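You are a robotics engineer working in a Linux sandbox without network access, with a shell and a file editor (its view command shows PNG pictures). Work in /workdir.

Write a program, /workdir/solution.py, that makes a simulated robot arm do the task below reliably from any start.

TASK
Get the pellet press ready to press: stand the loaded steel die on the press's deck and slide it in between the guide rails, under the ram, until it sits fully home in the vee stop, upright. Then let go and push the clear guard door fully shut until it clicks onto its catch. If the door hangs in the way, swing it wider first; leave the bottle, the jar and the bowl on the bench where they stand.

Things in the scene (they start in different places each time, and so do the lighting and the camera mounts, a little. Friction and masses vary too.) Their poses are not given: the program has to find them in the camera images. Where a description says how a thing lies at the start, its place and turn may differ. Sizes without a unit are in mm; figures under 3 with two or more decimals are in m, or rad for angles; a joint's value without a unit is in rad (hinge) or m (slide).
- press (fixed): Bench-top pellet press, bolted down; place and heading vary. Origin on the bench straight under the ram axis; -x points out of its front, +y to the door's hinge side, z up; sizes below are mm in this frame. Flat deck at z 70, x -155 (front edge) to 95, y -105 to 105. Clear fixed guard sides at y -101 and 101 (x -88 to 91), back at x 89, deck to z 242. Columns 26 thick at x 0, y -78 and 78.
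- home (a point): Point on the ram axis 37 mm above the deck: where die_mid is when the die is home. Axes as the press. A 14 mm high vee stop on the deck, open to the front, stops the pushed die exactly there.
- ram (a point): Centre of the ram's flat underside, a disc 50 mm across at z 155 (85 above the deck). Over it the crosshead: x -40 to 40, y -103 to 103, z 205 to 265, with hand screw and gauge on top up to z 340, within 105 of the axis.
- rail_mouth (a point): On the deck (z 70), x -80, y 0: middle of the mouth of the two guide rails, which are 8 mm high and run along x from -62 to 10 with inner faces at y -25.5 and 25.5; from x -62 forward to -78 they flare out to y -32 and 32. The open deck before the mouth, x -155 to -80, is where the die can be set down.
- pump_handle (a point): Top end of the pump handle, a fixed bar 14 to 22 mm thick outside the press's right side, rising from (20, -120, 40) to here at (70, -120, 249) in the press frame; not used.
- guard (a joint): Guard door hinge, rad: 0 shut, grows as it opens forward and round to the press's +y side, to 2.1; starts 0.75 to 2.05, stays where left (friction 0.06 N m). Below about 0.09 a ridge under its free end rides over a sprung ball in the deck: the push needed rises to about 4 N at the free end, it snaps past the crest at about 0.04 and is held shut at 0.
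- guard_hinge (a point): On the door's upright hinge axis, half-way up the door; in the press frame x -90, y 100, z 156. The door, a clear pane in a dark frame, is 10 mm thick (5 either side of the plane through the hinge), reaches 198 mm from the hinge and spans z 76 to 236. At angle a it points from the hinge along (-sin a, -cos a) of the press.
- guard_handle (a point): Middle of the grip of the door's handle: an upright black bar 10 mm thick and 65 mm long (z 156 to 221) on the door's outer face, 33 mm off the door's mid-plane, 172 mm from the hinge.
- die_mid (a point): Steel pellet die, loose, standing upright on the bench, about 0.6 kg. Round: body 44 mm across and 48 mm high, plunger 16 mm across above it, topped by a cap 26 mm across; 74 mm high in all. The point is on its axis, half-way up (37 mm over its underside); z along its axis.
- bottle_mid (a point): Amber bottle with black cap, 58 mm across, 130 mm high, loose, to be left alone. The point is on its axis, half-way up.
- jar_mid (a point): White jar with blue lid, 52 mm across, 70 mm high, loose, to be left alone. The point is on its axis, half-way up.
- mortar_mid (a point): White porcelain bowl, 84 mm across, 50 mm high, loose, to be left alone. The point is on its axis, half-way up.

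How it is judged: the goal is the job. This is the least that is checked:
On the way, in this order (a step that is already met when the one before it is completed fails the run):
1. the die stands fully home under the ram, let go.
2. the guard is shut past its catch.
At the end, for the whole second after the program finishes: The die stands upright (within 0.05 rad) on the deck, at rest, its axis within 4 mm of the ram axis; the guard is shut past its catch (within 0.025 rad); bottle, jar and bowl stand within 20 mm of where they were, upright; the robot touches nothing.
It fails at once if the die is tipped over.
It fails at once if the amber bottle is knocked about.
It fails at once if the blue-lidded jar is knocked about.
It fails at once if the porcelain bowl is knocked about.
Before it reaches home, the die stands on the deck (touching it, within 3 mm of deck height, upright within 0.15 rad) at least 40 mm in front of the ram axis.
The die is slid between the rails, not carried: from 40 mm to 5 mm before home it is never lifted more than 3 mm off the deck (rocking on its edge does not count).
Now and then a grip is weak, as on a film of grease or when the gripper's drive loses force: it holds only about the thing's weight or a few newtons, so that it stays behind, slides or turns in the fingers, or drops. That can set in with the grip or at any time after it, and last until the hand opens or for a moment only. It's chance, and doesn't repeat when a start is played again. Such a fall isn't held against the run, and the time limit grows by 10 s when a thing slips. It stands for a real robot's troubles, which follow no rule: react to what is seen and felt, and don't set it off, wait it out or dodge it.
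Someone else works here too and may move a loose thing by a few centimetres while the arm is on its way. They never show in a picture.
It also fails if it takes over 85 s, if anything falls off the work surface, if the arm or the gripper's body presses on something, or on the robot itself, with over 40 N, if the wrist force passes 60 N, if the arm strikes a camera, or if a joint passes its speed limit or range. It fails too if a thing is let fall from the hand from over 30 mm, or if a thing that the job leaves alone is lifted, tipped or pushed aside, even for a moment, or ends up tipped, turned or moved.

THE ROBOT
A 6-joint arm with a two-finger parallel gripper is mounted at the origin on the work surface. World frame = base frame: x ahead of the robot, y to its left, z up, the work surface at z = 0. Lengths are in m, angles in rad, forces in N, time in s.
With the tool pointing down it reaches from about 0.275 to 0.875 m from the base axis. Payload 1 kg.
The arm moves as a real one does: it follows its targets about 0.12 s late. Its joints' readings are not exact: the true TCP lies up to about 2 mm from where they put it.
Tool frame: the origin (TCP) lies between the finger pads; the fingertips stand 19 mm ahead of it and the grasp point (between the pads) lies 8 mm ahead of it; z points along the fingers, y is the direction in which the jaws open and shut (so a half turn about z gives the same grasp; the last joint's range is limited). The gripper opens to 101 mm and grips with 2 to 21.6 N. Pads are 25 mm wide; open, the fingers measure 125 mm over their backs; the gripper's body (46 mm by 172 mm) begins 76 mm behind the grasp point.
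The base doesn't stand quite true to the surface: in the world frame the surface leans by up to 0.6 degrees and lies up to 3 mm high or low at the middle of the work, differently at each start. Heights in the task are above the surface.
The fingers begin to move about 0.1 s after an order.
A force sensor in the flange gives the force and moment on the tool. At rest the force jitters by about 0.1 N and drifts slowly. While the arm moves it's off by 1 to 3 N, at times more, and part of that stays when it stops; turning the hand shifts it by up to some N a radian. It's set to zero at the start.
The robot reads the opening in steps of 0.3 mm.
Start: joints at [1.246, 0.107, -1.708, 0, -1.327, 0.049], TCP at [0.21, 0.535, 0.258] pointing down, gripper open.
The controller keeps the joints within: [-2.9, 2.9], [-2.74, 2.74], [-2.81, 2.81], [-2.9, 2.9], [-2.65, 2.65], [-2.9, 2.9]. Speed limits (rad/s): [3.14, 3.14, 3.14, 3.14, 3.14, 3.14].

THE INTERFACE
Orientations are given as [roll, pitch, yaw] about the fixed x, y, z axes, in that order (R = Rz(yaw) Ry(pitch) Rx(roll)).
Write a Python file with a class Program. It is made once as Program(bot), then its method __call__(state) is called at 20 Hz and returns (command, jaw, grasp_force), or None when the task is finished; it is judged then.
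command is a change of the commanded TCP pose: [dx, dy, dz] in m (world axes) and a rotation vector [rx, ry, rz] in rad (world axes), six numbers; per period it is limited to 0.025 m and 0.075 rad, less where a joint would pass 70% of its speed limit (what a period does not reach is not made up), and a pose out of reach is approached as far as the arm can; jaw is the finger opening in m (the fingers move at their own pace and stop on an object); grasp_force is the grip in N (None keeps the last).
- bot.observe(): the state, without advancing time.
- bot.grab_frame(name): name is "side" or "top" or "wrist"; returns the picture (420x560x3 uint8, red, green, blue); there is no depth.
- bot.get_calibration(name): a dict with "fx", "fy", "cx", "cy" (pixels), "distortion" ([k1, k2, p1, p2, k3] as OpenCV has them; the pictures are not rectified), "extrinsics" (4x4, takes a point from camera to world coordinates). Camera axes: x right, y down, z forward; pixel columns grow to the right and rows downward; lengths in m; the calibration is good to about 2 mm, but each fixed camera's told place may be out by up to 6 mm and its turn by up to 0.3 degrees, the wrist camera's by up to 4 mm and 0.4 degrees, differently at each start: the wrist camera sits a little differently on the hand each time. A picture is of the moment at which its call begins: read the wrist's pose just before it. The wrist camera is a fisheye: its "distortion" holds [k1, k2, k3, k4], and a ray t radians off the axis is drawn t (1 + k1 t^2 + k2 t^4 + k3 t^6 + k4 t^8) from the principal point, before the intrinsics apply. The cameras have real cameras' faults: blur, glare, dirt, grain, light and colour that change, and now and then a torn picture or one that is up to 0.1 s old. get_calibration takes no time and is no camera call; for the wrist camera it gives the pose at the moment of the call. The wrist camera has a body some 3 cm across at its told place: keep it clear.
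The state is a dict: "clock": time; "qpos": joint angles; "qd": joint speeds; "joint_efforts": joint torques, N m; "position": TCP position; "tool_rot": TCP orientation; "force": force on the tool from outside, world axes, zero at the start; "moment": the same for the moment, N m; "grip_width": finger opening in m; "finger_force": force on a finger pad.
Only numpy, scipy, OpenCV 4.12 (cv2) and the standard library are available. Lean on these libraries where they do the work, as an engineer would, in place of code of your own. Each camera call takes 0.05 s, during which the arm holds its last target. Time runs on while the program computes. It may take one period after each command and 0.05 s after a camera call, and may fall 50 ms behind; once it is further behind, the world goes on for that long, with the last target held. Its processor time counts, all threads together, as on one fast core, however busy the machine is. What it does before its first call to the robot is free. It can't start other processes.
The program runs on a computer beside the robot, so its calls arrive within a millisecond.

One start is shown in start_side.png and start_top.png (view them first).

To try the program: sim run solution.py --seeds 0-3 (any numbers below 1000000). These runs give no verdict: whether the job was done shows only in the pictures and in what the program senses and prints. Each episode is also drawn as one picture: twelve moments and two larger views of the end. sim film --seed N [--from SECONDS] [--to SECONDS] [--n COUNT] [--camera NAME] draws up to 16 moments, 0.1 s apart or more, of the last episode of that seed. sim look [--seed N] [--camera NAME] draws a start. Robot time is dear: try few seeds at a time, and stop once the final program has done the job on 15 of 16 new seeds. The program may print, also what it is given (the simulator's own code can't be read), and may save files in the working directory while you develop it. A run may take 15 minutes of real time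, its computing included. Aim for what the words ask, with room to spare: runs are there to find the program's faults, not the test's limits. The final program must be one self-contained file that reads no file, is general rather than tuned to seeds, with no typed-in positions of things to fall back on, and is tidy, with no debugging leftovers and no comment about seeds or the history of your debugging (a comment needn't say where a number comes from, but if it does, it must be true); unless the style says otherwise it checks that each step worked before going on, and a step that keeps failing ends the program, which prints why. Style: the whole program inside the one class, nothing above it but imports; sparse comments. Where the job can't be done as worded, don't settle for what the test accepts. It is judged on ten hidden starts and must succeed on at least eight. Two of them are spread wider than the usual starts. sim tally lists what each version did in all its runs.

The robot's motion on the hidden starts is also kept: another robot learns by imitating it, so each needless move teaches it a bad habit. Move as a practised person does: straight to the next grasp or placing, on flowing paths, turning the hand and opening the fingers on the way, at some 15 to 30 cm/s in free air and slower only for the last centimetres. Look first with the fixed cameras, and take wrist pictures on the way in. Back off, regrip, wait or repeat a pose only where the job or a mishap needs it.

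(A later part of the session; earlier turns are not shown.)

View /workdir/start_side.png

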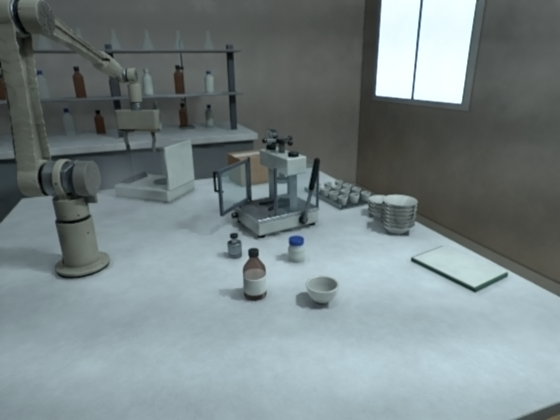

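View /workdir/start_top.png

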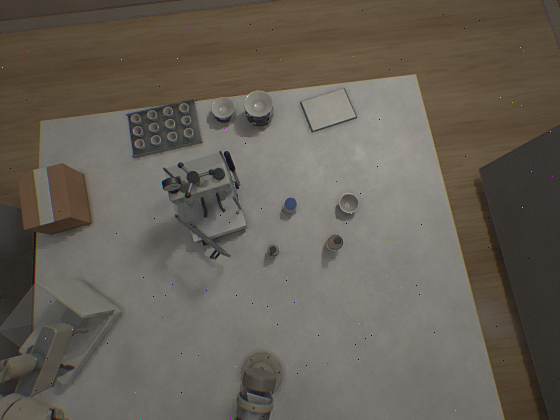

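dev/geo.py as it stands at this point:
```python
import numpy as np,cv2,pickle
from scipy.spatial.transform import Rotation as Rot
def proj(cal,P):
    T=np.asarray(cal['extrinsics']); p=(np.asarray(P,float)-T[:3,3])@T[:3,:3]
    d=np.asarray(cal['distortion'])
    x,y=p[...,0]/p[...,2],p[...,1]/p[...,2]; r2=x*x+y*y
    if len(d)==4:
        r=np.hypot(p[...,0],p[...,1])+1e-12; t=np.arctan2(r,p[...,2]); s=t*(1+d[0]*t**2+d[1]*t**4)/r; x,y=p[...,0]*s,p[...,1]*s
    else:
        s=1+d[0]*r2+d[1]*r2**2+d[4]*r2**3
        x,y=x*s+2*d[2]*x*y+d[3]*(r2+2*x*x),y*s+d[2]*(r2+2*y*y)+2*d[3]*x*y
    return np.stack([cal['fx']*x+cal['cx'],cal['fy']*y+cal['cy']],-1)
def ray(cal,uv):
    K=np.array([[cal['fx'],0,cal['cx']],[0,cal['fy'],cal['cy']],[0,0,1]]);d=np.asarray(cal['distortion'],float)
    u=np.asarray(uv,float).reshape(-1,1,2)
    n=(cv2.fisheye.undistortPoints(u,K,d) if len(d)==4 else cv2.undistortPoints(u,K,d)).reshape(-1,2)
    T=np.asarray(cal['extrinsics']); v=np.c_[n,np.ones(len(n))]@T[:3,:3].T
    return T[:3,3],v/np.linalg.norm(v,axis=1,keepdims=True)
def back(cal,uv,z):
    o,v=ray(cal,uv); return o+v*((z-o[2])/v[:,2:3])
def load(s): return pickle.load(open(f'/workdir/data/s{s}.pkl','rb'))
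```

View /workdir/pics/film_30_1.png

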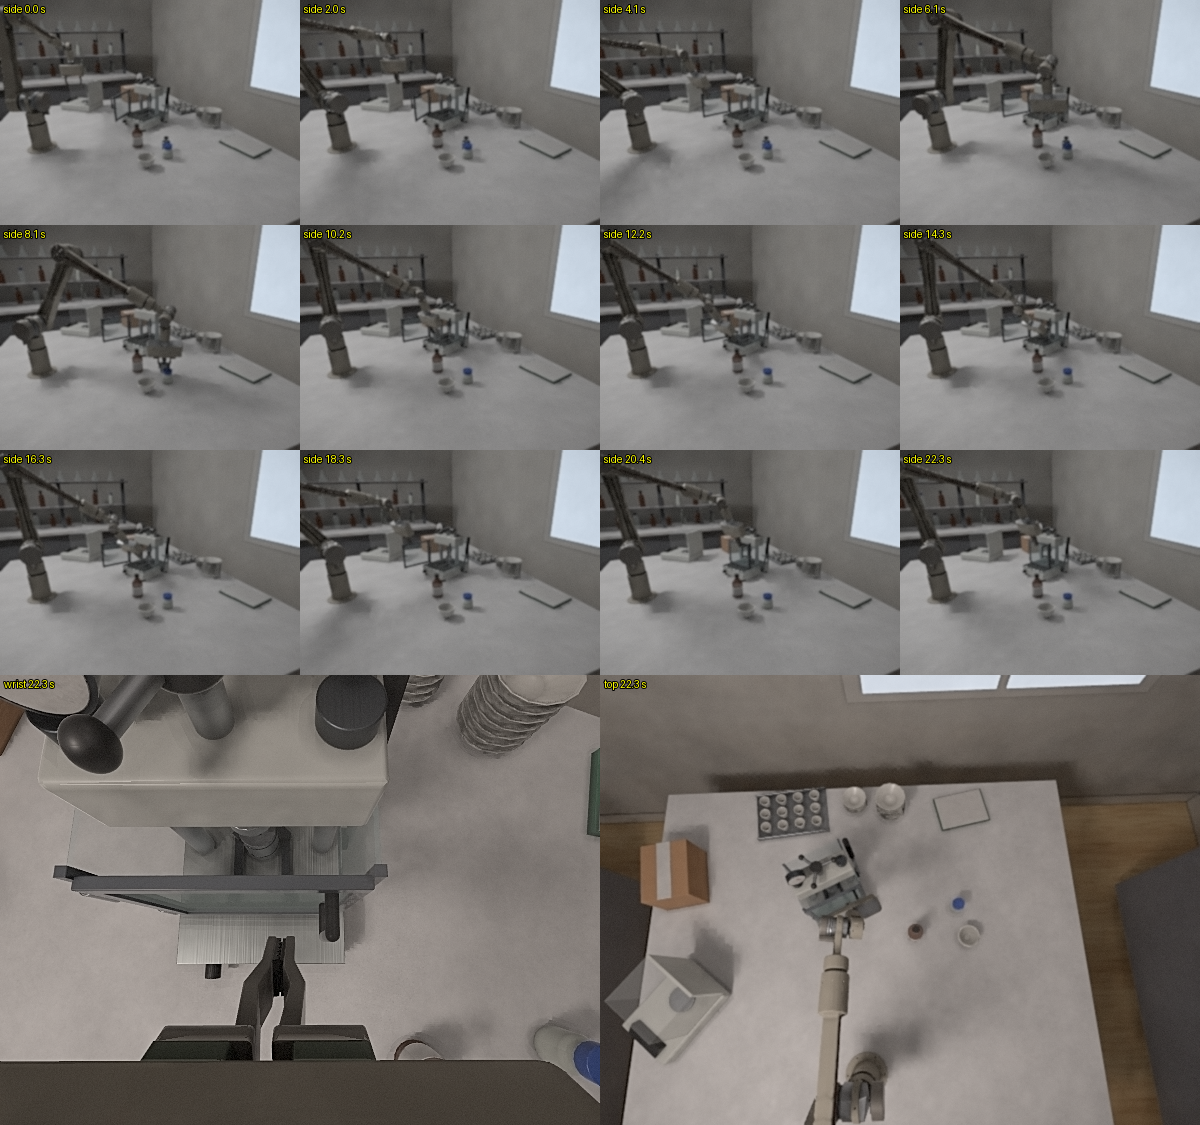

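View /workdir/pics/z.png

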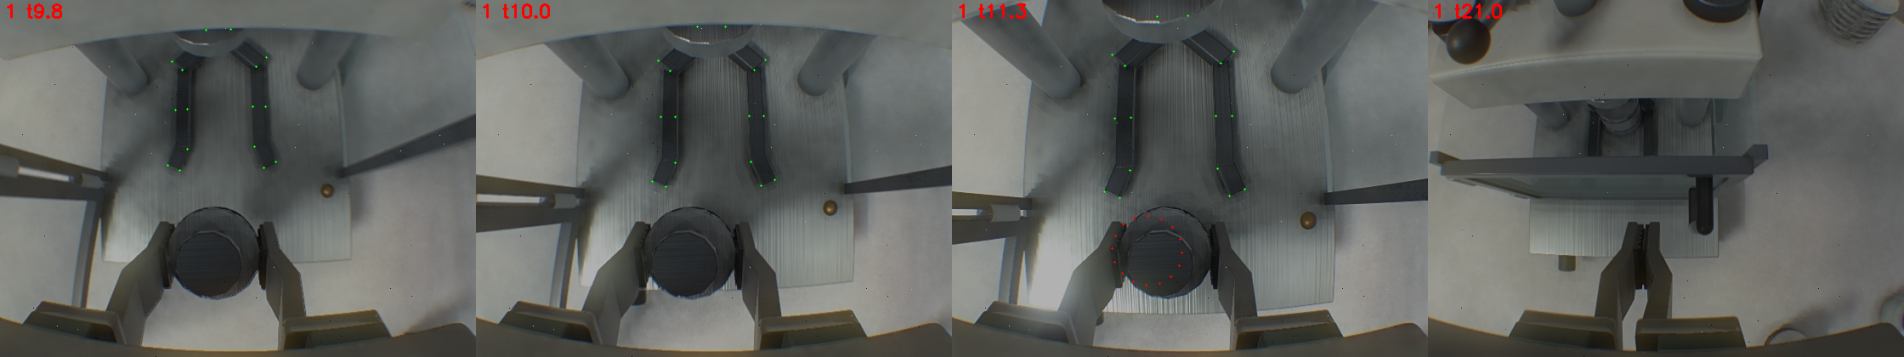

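```bash
cd /workdir; cat > dev/fing.py <<'E'
import sys; sys.path.insert(0,'dev')
from geo import *
ims=[]
for s in range(24):
    d=load(s);im=d['wrist'][0]
    ims.append(np.hstack([im[240:360,85:185],im[240:360,350:450]]))
im=np.vstack([np.hstack(ims[i*6:i*6+6]) for i in range(4)])
cv2.imwrite('pics/z.png',cv2.resize(im,None,fx=1.6,fy=1.6,interpolation=cv2.INTER_CUBIC)[...,::-1])
# align by ECC translation per finger and average
L=[np.log(load(s)['wrist'][0].astype('f4').mean(2)+8) for s in range(24)]
out=[]
for x0 in (100,355):
    T=L[0][250:345,x0:x0+75];sh=[]
    for l in L:
        r=cv2.matchTemplate(l[225:370,x0-25:x0+100],T,cv2.TM_CCOEFF_NORMED);_,m,_,p=cv2.minMaxLoc(r);sh.append((p[0]-25,p[1]-25))
    sh=np.array(sh,float);print(sh.T,sh.mean(0));sh-=sh.mean(0)
    A=np.mean([cv2.warpAffine(l,np.array([[1,0,-a],[0,1,-b]]),(560,420)) for l,(a,b) in zip(L,sh)],0)
    c=A[240:360,x0-10:x0+90];c=cv2.resize(cv2.normalize(c,None,0,255,cv2.NORM_MINMAX),None,fx=8,fy=8,interpolation=cv2.INTER_CUBIC);out.append(c)
cv2.imwrite('pics/z2.png',np.hstack(out).clip(0,255).astype('u1'))
E
python3 dev/fing.py
```

View /workdir/pics/z.png

View /workdir/pics/z2.png

```text
[[  0.  -8.   1.  -3.   0.   0.  -2.  -5.  -5.   0.  -5.   2.  -5.   1.
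    0. -12.  -5.  -6.  -2.  -6.  -3.  -3.   0.  -4.]
 [  0.  -3.  -2.  -5. -12. -14.  -4.  -5.  -5.  -5.  -4.  -2.  -8.  -4.
   -3.  -6.  -1.  -9.   0.  -6.  -5.  -8.  -5.  -2.]] [-2.91666667 -4.91666667]
[[  0.  -8.  -2.  -2.  -4.  -1.   2.  -5.  -5.   1. -10.  -1.  -2.   3.
   -1.  -9.  -3.  -2.  -1.  -7.  -1.  -1.  -3.   0.]
 [  0.  -1.   1.  -4. -10. -12.  -2.  -4.  -1.  -4.  -3.   0.  -5.  -3.
   -1.  -3.   2.  -6.   3.  -2.  -4.  -6.  -4.   1.]] [-2.58333333 -2.83333333]
```

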